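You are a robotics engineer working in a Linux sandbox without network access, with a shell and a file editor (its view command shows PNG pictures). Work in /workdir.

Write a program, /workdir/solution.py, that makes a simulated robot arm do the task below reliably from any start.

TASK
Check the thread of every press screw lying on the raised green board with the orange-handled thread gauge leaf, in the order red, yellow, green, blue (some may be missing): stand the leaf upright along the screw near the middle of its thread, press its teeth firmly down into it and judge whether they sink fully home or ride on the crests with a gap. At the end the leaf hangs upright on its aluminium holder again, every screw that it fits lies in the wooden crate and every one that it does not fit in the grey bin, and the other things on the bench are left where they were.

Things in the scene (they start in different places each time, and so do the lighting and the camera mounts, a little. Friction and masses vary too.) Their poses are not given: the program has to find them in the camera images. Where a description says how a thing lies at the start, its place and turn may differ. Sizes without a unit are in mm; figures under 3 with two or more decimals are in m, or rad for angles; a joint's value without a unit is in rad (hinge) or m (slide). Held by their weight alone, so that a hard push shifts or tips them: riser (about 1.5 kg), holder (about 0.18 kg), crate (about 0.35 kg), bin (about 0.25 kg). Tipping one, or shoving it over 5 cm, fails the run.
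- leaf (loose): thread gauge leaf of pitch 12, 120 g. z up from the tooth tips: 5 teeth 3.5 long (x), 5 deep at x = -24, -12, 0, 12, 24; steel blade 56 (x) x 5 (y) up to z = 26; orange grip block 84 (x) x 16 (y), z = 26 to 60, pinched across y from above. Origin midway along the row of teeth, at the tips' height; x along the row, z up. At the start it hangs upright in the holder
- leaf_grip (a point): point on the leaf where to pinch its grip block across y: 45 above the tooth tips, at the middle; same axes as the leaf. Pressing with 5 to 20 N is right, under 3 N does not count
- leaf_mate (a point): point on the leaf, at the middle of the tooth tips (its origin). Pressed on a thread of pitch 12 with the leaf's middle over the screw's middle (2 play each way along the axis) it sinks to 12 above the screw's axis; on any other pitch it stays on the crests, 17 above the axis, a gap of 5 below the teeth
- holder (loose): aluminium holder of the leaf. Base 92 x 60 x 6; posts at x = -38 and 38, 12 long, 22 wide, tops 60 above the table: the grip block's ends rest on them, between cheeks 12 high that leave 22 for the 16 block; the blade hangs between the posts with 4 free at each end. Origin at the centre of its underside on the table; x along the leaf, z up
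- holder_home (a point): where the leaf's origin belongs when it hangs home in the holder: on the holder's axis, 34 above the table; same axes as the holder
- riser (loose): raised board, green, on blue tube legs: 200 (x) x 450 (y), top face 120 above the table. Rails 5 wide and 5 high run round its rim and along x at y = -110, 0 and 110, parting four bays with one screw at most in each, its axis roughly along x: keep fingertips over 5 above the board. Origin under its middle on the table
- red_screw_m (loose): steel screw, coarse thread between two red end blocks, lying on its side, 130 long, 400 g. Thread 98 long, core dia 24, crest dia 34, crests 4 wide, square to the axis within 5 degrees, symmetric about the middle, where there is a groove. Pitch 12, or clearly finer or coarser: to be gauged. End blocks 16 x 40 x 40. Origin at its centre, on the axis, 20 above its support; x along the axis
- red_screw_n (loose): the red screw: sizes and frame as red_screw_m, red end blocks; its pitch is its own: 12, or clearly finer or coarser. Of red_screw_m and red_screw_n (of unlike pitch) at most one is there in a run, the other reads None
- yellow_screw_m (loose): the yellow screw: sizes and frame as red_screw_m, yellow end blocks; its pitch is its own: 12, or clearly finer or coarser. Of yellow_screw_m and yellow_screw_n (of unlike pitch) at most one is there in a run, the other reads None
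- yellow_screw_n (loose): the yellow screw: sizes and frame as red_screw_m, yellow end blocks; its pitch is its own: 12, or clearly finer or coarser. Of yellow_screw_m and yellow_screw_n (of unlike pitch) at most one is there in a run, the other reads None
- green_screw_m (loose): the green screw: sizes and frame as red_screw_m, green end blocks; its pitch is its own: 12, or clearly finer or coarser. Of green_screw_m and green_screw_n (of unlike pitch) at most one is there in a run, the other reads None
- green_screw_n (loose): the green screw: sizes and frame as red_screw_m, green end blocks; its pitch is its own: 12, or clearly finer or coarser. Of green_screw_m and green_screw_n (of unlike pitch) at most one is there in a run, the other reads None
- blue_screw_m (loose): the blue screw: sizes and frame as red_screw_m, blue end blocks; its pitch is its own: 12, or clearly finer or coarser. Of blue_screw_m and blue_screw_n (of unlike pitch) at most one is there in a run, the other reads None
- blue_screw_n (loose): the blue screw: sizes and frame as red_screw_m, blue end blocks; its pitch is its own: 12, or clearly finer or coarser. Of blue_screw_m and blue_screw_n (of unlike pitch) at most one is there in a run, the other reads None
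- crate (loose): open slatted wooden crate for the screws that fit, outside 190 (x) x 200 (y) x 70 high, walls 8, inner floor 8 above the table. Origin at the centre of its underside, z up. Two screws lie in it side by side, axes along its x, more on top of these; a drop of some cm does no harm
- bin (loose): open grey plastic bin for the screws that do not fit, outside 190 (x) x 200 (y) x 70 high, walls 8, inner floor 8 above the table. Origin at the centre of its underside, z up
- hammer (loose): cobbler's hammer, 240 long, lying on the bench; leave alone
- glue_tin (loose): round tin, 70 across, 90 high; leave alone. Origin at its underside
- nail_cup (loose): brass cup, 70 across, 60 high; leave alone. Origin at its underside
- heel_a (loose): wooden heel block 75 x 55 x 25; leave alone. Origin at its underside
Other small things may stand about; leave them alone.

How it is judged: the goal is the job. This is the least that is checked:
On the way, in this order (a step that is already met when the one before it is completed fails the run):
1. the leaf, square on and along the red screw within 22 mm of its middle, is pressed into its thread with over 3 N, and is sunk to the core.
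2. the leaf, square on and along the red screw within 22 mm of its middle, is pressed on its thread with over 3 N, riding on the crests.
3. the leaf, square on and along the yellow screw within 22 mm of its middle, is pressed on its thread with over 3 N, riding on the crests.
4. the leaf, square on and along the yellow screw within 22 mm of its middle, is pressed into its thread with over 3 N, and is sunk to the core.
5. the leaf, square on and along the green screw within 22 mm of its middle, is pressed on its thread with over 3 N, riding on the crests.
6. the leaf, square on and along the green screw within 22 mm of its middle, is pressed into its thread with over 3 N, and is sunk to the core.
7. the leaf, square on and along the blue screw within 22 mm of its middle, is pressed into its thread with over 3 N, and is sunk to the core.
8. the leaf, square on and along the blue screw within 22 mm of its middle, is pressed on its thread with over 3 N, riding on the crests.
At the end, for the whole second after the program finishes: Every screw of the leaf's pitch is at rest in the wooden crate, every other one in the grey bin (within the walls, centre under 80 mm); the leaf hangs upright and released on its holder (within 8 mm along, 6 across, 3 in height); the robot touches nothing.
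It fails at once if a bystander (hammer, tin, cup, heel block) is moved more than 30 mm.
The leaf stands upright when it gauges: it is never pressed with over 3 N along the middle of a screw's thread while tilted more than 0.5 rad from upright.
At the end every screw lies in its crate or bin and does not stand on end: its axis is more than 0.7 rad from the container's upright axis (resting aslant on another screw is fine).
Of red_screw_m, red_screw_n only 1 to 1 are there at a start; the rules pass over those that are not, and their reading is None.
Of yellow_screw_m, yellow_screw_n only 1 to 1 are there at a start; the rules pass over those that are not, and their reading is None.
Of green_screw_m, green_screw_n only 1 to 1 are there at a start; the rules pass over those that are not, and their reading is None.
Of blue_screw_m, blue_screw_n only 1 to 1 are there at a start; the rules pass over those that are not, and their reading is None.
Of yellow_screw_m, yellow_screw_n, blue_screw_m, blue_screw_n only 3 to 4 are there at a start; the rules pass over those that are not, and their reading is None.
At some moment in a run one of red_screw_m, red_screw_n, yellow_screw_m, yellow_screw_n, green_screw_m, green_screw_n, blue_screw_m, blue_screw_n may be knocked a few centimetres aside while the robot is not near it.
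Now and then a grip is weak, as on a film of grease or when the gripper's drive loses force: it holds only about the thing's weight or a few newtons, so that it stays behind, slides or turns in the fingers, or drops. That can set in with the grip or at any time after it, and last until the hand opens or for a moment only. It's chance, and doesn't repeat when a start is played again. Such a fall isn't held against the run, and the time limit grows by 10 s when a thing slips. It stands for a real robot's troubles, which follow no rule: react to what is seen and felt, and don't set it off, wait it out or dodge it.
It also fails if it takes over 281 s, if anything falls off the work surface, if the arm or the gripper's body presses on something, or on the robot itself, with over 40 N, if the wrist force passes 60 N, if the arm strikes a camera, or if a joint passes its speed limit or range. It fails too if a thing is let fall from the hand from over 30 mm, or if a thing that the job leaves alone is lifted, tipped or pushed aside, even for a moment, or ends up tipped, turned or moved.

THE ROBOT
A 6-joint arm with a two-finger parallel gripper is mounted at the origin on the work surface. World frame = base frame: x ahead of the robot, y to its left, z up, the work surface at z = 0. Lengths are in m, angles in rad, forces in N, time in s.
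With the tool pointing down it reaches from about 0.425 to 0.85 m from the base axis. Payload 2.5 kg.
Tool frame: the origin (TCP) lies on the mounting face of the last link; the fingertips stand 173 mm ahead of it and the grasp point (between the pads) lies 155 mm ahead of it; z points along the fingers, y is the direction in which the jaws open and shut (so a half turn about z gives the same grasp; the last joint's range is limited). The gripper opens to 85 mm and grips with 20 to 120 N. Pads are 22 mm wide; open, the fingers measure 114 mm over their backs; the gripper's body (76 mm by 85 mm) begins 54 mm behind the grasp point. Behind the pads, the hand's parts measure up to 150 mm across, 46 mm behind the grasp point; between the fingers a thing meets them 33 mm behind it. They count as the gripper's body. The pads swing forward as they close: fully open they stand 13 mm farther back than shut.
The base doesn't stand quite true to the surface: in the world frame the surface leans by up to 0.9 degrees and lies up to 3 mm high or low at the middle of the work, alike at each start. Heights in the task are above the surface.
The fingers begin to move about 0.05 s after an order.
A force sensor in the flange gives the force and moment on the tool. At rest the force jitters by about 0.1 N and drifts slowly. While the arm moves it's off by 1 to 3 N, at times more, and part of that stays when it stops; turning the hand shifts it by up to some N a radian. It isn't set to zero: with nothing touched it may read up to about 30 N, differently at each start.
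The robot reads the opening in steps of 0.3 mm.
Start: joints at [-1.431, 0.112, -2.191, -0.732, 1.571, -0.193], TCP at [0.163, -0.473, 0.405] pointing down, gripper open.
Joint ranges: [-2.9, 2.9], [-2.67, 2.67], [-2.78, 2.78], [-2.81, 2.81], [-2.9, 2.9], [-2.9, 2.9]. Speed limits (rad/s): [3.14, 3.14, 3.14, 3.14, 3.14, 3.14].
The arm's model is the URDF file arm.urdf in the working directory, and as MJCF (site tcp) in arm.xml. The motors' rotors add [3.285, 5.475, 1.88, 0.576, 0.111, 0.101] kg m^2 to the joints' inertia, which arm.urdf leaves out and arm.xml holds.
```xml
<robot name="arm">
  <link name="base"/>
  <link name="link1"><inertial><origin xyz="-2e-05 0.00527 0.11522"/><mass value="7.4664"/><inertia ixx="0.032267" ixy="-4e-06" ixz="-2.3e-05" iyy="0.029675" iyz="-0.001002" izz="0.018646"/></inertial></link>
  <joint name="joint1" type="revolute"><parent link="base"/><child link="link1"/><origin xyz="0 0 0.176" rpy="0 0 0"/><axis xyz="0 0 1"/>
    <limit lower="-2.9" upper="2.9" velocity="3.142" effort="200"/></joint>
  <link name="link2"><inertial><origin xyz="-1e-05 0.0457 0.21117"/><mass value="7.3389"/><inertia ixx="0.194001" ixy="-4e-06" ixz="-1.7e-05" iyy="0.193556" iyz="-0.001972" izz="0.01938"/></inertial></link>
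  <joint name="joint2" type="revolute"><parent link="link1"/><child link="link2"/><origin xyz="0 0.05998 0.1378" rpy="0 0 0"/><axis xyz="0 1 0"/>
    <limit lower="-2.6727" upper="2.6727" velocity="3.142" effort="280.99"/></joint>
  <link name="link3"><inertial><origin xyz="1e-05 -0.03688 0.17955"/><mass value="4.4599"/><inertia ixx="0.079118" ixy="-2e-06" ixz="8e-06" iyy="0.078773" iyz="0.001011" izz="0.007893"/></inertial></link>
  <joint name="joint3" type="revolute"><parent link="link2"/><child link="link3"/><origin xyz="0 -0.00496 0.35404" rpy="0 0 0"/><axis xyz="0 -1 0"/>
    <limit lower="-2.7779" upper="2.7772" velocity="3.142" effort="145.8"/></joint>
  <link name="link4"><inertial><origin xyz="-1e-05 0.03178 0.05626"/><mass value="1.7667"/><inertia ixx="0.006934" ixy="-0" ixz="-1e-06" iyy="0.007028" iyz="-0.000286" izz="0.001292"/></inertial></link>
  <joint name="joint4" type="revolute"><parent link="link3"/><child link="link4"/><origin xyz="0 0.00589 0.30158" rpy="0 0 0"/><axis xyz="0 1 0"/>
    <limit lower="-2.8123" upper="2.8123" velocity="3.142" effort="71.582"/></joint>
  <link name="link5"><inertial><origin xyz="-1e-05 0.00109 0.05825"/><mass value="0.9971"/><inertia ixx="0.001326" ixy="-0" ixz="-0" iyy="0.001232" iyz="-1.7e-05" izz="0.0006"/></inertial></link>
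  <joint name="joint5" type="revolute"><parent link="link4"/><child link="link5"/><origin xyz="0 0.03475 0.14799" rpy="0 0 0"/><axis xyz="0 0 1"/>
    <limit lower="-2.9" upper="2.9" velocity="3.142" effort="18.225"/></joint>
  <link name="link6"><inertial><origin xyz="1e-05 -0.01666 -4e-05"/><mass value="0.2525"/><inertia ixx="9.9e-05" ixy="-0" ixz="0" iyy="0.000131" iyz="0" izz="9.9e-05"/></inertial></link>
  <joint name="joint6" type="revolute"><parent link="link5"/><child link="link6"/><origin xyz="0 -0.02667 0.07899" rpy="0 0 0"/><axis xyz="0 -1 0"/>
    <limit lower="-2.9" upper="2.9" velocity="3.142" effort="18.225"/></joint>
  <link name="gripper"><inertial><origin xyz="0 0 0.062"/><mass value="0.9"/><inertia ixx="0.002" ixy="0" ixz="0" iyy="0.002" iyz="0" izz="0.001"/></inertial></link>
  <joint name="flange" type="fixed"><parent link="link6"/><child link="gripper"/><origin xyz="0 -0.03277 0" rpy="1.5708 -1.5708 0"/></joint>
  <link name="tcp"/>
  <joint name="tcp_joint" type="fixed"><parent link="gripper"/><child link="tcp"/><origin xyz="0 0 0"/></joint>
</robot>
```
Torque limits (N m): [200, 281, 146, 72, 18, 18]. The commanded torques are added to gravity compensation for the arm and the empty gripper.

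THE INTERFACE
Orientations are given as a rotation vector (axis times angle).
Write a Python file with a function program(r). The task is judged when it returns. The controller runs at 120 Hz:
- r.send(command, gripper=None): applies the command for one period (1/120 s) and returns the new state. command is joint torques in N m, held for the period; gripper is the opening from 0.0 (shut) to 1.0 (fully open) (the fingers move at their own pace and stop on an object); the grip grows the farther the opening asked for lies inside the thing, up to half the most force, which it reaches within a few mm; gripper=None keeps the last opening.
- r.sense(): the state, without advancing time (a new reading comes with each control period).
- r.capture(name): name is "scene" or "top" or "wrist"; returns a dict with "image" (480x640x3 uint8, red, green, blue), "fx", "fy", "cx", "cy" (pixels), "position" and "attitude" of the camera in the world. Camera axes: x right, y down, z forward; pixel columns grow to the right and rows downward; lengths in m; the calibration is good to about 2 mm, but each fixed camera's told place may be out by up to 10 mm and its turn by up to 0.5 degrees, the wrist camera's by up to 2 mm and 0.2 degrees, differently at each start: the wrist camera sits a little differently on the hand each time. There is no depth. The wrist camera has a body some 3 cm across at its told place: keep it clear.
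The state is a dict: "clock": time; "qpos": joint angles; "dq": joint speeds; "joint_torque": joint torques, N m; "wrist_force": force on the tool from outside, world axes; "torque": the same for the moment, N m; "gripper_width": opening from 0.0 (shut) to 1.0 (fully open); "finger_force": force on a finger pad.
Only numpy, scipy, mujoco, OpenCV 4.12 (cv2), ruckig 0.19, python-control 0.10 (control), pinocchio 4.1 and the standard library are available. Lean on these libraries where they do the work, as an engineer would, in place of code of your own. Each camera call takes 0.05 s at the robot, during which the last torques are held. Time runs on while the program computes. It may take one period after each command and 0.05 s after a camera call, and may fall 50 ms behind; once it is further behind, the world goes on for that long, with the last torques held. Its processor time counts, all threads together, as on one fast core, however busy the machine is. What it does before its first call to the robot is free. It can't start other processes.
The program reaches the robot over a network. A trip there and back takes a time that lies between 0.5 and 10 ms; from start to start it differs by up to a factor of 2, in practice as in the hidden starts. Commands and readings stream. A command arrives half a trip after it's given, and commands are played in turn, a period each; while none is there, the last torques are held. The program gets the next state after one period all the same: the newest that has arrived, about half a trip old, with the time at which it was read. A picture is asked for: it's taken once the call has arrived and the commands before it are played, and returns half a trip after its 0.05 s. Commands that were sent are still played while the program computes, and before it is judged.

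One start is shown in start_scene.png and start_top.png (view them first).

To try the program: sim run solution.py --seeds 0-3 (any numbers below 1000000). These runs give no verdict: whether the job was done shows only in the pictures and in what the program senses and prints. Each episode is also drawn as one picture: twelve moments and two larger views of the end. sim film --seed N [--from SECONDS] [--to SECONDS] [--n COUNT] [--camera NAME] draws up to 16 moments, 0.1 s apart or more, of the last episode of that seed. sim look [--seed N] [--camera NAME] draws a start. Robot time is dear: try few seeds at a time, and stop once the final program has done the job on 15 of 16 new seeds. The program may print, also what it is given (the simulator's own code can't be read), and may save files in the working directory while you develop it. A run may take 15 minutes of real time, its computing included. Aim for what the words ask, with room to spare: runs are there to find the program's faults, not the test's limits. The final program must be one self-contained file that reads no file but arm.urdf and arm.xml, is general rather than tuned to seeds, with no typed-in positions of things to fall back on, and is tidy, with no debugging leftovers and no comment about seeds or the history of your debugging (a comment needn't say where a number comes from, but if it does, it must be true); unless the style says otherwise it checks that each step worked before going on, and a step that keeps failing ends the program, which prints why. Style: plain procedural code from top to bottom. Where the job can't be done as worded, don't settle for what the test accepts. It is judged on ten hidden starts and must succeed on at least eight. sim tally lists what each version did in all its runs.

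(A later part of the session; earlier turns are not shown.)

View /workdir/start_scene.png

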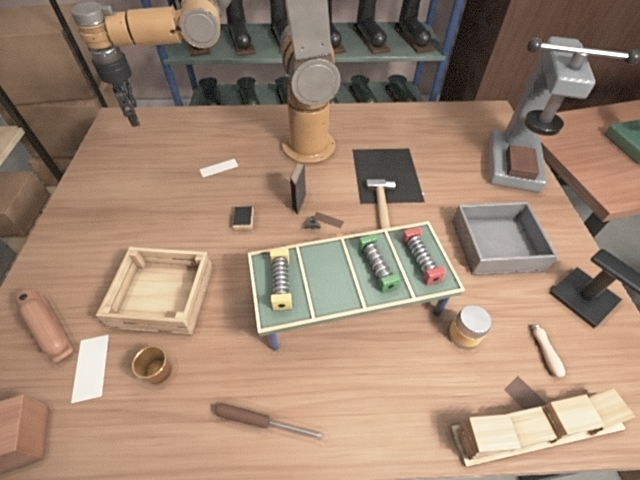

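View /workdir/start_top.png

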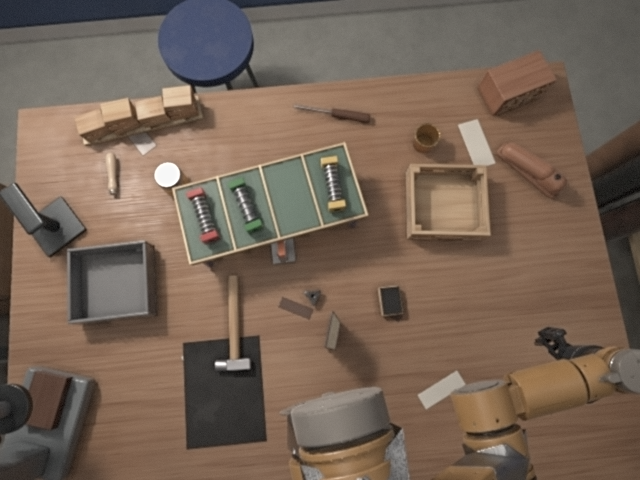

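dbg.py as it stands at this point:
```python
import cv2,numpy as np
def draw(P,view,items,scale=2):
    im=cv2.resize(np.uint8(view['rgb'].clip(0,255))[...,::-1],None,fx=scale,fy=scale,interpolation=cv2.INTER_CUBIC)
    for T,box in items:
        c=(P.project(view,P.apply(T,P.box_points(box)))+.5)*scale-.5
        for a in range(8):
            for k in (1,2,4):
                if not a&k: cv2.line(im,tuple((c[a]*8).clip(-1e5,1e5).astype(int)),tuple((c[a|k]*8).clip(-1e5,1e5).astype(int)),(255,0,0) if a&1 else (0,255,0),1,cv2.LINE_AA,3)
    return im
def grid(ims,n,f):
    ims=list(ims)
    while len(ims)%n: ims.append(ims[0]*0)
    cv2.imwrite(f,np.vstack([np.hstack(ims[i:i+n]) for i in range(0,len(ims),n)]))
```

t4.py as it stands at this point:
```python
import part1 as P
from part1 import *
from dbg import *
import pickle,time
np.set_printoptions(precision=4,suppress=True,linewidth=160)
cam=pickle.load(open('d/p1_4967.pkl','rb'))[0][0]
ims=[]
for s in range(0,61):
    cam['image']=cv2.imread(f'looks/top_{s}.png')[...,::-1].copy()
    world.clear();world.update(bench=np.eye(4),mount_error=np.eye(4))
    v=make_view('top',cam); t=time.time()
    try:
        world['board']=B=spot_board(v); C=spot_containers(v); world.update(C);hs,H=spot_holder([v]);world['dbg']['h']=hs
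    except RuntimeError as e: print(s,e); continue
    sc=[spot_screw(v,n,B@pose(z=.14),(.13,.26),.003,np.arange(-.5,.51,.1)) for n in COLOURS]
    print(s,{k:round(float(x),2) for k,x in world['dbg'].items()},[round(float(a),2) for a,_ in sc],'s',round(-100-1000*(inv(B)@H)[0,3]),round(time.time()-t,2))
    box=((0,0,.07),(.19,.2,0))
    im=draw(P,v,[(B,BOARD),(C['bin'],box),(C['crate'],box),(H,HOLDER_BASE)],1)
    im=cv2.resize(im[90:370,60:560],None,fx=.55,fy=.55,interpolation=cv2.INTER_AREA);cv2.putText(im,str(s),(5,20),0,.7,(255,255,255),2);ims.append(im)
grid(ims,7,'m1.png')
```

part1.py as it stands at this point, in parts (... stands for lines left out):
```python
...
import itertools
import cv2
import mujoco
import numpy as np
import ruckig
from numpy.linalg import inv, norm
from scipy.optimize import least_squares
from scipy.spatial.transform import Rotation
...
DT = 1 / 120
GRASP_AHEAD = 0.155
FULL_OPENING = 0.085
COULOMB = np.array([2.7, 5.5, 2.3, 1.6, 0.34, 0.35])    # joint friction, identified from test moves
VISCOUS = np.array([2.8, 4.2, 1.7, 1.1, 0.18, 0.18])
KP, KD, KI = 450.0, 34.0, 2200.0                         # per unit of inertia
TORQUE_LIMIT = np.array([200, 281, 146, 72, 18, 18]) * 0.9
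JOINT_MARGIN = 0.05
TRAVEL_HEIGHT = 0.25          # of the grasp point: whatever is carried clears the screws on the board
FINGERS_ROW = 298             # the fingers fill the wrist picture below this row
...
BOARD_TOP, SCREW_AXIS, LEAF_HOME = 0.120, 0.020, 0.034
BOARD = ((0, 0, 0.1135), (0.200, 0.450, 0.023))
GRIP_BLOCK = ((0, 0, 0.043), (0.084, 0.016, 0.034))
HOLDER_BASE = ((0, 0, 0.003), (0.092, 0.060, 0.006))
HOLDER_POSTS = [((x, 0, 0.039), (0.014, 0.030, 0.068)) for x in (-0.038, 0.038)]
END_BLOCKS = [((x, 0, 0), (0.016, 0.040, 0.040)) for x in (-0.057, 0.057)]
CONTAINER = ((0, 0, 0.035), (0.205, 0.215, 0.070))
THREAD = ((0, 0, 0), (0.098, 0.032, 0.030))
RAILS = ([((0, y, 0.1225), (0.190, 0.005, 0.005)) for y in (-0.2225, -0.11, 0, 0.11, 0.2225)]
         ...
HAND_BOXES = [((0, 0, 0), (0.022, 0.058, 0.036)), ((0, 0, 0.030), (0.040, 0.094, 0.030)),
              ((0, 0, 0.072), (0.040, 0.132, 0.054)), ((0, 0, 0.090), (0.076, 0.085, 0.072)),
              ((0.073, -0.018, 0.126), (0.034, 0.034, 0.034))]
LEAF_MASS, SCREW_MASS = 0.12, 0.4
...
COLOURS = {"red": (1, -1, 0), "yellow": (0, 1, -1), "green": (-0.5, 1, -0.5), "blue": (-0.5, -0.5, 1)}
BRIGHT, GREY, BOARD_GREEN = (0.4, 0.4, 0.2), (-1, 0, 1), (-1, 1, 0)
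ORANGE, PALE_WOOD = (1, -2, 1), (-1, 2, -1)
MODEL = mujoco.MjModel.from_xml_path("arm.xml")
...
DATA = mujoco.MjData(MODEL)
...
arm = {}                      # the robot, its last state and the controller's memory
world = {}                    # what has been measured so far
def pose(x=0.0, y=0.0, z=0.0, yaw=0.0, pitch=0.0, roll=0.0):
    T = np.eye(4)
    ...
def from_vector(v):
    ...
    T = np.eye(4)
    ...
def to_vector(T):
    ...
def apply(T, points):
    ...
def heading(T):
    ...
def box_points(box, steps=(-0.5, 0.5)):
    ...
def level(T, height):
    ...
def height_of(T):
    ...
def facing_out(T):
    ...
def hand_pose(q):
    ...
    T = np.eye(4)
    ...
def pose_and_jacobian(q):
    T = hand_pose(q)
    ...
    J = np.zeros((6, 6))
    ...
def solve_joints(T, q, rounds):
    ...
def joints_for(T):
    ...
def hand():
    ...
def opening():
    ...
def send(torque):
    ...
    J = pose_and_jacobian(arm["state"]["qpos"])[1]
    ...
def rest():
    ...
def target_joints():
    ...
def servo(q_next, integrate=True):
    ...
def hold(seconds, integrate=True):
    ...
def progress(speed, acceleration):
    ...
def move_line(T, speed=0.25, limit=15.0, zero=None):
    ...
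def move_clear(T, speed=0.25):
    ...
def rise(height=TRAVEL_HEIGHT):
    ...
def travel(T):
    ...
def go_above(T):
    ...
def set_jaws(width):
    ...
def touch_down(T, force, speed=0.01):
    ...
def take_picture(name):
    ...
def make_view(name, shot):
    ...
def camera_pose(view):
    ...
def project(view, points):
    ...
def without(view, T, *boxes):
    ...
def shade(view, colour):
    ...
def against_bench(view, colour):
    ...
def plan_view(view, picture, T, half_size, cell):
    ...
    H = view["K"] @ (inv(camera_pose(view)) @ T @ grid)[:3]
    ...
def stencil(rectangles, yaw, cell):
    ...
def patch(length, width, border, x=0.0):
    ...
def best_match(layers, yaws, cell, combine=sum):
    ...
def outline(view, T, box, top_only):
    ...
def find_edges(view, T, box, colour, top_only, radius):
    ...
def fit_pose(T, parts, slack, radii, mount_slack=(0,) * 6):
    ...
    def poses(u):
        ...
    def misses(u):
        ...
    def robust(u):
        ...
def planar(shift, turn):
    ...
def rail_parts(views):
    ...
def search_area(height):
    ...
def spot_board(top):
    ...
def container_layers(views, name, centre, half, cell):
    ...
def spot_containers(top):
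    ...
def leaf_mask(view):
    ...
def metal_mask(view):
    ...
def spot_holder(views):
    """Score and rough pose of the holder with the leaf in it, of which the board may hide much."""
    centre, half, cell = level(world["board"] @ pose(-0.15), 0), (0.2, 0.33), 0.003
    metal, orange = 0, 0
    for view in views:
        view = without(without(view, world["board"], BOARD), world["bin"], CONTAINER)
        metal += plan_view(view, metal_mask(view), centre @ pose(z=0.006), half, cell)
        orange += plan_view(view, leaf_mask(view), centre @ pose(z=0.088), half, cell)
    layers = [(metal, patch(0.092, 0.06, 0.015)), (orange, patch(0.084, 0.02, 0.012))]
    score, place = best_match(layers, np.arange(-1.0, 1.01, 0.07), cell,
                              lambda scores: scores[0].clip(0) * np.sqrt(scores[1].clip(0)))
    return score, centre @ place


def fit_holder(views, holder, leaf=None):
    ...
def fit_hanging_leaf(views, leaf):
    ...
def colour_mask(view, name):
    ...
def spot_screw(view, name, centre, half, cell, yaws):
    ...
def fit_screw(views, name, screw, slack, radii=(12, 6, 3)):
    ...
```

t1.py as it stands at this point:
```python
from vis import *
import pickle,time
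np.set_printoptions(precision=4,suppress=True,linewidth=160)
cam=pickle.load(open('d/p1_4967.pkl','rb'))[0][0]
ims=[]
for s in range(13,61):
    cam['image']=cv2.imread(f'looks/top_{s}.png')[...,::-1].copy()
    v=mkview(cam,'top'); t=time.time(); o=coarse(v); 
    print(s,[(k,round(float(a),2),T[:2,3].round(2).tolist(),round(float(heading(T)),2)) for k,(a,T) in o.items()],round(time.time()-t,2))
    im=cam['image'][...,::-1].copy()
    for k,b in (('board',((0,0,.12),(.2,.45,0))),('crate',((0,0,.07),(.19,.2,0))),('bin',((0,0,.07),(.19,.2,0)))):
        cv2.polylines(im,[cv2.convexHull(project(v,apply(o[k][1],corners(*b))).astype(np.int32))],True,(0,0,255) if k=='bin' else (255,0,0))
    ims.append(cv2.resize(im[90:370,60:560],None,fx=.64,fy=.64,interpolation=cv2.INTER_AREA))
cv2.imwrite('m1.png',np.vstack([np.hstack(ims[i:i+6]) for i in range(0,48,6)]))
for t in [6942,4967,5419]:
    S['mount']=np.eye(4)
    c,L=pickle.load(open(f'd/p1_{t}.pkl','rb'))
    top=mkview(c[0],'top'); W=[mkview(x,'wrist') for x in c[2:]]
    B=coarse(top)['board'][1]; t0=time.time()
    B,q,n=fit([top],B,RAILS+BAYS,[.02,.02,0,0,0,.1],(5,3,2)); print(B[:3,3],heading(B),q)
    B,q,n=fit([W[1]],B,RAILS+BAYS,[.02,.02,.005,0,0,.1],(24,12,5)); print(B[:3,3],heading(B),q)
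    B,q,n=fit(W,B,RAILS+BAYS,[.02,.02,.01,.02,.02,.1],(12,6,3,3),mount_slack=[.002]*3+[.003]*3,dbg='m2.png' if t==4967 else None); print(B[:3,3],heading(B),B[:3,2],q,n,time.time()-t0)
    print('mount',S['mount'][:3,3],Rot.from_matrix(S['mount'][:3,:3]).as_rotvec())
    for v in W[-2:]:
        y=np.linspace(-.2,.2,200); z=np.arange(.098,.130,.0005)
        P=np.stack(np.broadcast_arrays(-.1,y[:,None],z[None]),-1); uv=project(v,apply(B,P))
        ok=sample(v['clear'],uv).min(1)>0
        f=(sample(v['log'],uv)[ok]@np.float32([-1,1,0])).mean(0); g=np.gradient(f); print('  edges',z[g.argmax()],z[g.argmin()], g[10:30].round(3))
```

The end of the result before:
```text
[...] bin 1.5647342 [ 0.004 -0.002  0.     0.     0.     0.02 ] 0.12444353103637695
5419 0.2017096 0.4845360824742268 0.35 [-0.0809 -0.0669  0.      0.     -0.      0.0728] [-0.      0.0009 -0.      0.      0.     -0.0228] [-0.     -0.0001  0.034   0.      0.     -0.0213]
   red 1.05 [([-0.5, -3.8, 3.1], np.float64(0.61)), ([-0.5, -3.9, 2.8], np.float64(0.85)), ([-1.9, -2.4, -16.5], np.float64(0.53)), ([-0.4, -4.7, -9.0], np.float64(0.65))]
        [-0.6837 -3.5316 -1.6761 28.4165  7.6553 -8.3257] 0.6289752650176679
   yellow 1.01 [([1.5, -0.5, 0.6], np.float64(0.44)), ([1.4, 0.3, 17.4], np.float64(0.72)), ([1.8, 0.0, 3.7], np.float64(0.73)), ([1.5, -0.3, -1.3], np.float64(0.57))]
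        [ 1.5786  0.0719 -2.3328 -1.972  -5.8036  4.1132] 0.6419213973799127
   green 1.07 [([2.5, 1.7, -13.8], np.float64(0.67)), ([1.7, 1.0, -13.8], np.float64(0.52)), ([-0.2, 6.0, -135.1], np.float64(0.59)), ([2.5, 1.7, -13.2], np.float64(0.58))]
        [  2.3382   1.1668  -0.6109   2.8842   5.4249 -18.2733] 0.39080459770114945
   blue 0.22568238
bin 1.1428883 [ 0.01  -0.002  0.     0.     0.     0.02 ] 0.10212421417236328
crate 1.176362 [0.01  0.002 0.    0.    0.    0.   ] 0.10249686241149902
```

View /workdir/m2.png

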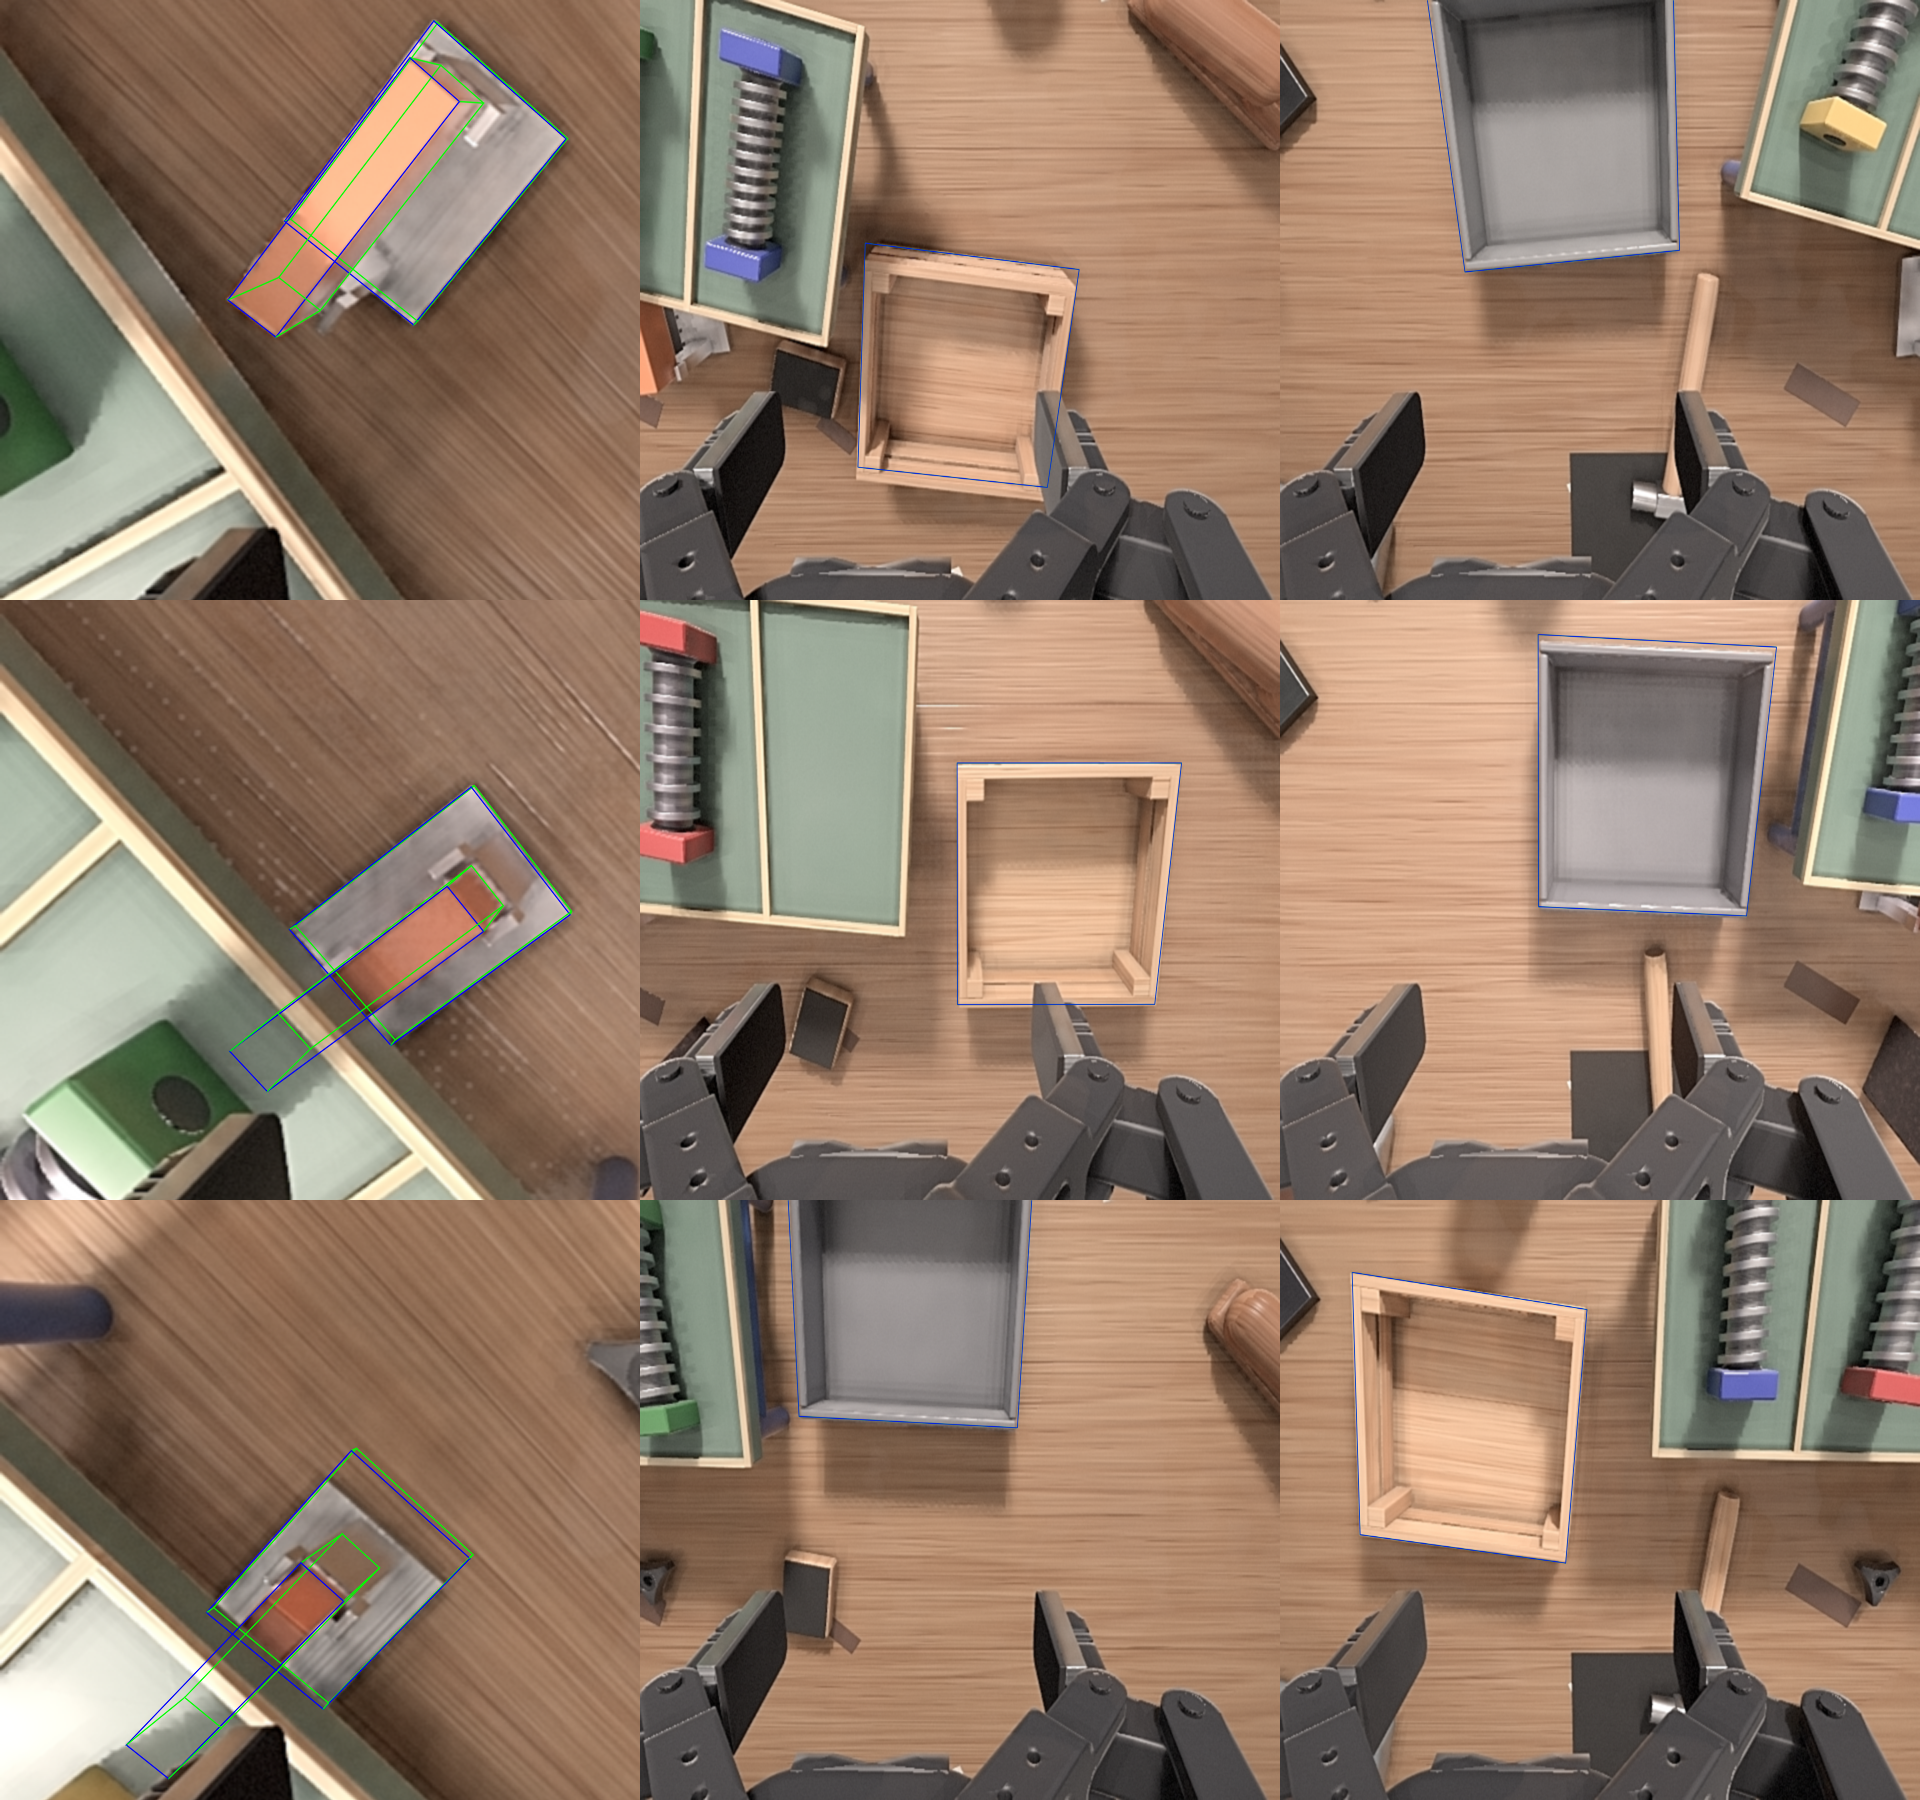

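```bash
cd /workdir; python3 - <<'E'
s=open('part1.py').read()
s=s.replace('''        metal += plan_view(view, metal_mask(view), centre @ pose(z=0.006), half, cell)
        orange += plan_view(view, leaf_mask(view), centre @ pose(z=0.088), half, cell)
    layers = [(metal, patch(0.092, 0.06, 0.015)), (orange, patch(0.084, 0.02, 0.012))]
''','''        is_metal, is_leaf = metal_mask(view), leaf_mask(view)
        metal += plan_view(view, is_metal, centre @ pose(z=0.006), half, cell)
        bare += plan_view(view, (1 - is_metal) * (1 - is_leaf), centre @ pose(z=0.006), half, cell)
        orange += plan_view(view, is_leaf, centre @ pose(z=0.088), half, cell)
    layers = [(metal, patch(0.092, 0.06, 0.015)), (bare, [(-0.6, 0, 0, 0.092, 0.06)]), (orange, patch(0.084, 0.02, 0.012))]
''').replace("metal, orange = 0, 0","metal, bare, orange = 0, 0, 0").replace("scores[0].clip(0) * np.sqrt(scores[1].clip(0))","(scores[0] + scores[1]).clip(0) * (scores[2].clip(0, 0.15) + 0.03)")
open('part1.py','w').write(s)
E
cat > t7.py <<'E'
import part1 as P
from part1 import *
from dbg import *
import pickle,time
np.set_printoptions(precision=4,suppress=True,linewidth=160)
ims=[]
for t in [6942,4967,5419]:
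    c,L=pickle.load(open(f'd/p1_{t}.pkl','rb'));world.update(bench=np.eye(4),mount_error=np.eye(4))
    W=[make_view('wrist',x) for x in c[2:]]; top=make_view('top',c[0])
    B=spot_board(top); world['board']=B; world.update(spot_containers(top)); B,q=fit_pose(B,rail_parts(W[1:2]),(.02,.02,.005,0,0,.1),(24,12,5)); B,q=fit_pose(B,rail_parts(W),(.02,.02,.01,.02,.02,.1),(12,6,3,2),[.002]*3+[.003]*3)
    world.update(board=B,bench=B@inv(pose(B[0,3],B[1,3],0,heading(B))))
    sc,H0=spot_holder(W[-2:]); H,q=fit_holder(W[-2:],H0,H0@pose(z=.034)); print(t,sc,q,to_vector(inv(B)@H),to_vector(inv(H)@H0))
    for n in COLOURS:
        s,T=spot_screw(W[1],n,B@pose(z=.14),(.13,.26),.003,np.arange(-.5,.51,.1))
        if s>.3:
            a,q=fit_screw(W[:6],n,T,planar(.01,.1))
            v=W[3]; cen=project(v,apply(a,[0,0,0]))
            if not 70<cen[0]<570: v=W[1];cen=project(v,apply(a,[0,0,0]))
            im=draw(P,v,[(a,b) for b in END_BLOCKS],3)
            for b in END_BLOCKS:
                for p in find_edges(without(v,a,THREAD),a,b,COLOURS[n],False,3)[2]: cv2.circle(im,tuple((p*3+1).round().astype(int)),2,(0,0,0),-1)
            ims.append(cv2.getRectSubPix(im,(380,900),tuple(map(float,cen*3))))
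grid(ims[:10],5,'m2.png')
E
python3 t7.py; python3 t4.py | awk '{print $1,$7,$13}' | tr '\n' ';'
```

View /workdir/m2.png

```text
6942 0.14401443 0.7077922077922078 [-0.1479 -0.0461 -0.      0.      0.      0.3388] [ 0.0012  0.0007  0.      0.      0.     -0.0088]
4967 0.1412688 0.752 [-0.0977  0.0663 -0.     -0.     -0.     -0.0192] [-0.0013 -0.0003 -0.     -0.     -0.     -0.0008]
5419 0.03922161 0.5764705882352941 [-0.075  -0.0665  0.      0.     -0.      0.0719] [-0.      0.0005 -0.      0.      0.     -0.0219]
0 0.03} -10;1 0.05} 107;2 0.01} 239;3 0.06} 32;4 0.02} 2;5 0.04} 38;6 0.05} -49;7 0.05} 38;8 0.06} 53;9 0.02} 59;10 0.01} 215;11 0.01} 245;12 0.06} 173;13 0.03} 8;14 0.04} 29;15 0.04} 47;16 0.06} 89;17 0.04} 2;18 0.02} 8;19 0.01} 251;20 0.0} -58;21 0.02} 14;22 0.02} 233;23 0.05} 32;24 0.05} 62;25 0.05} 68;26 0.01} 239;27 0.06} 41;28 0.06} 41;29 0.05} 110;30 0.02} 227;31 0.03} 26;32 0.05} 44;33 0.05} 74;34 0.06} 107;35 0.04} 23;36 0.03} 2;37 0.06} 17;38 0.02} 107;39 0.02} -13;40 0.06} 59;41 0.03} -4;42 0.05} 71;43 0.06} 113;44 0.04} 20;45 0.04} 128;46 0.06} 185;47 0.05} 20;48 0.06} 41;49 0.0} 251;50 0.05} 56;51 0.03} 32;52 0.0} 251;53 0.07} 32;54 0.05} 134;55 0.0} -22;56 0.05} 68;57 0.04} 20;58 0.05} 71;59 0.06} 74;60 0.06} 44;
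```

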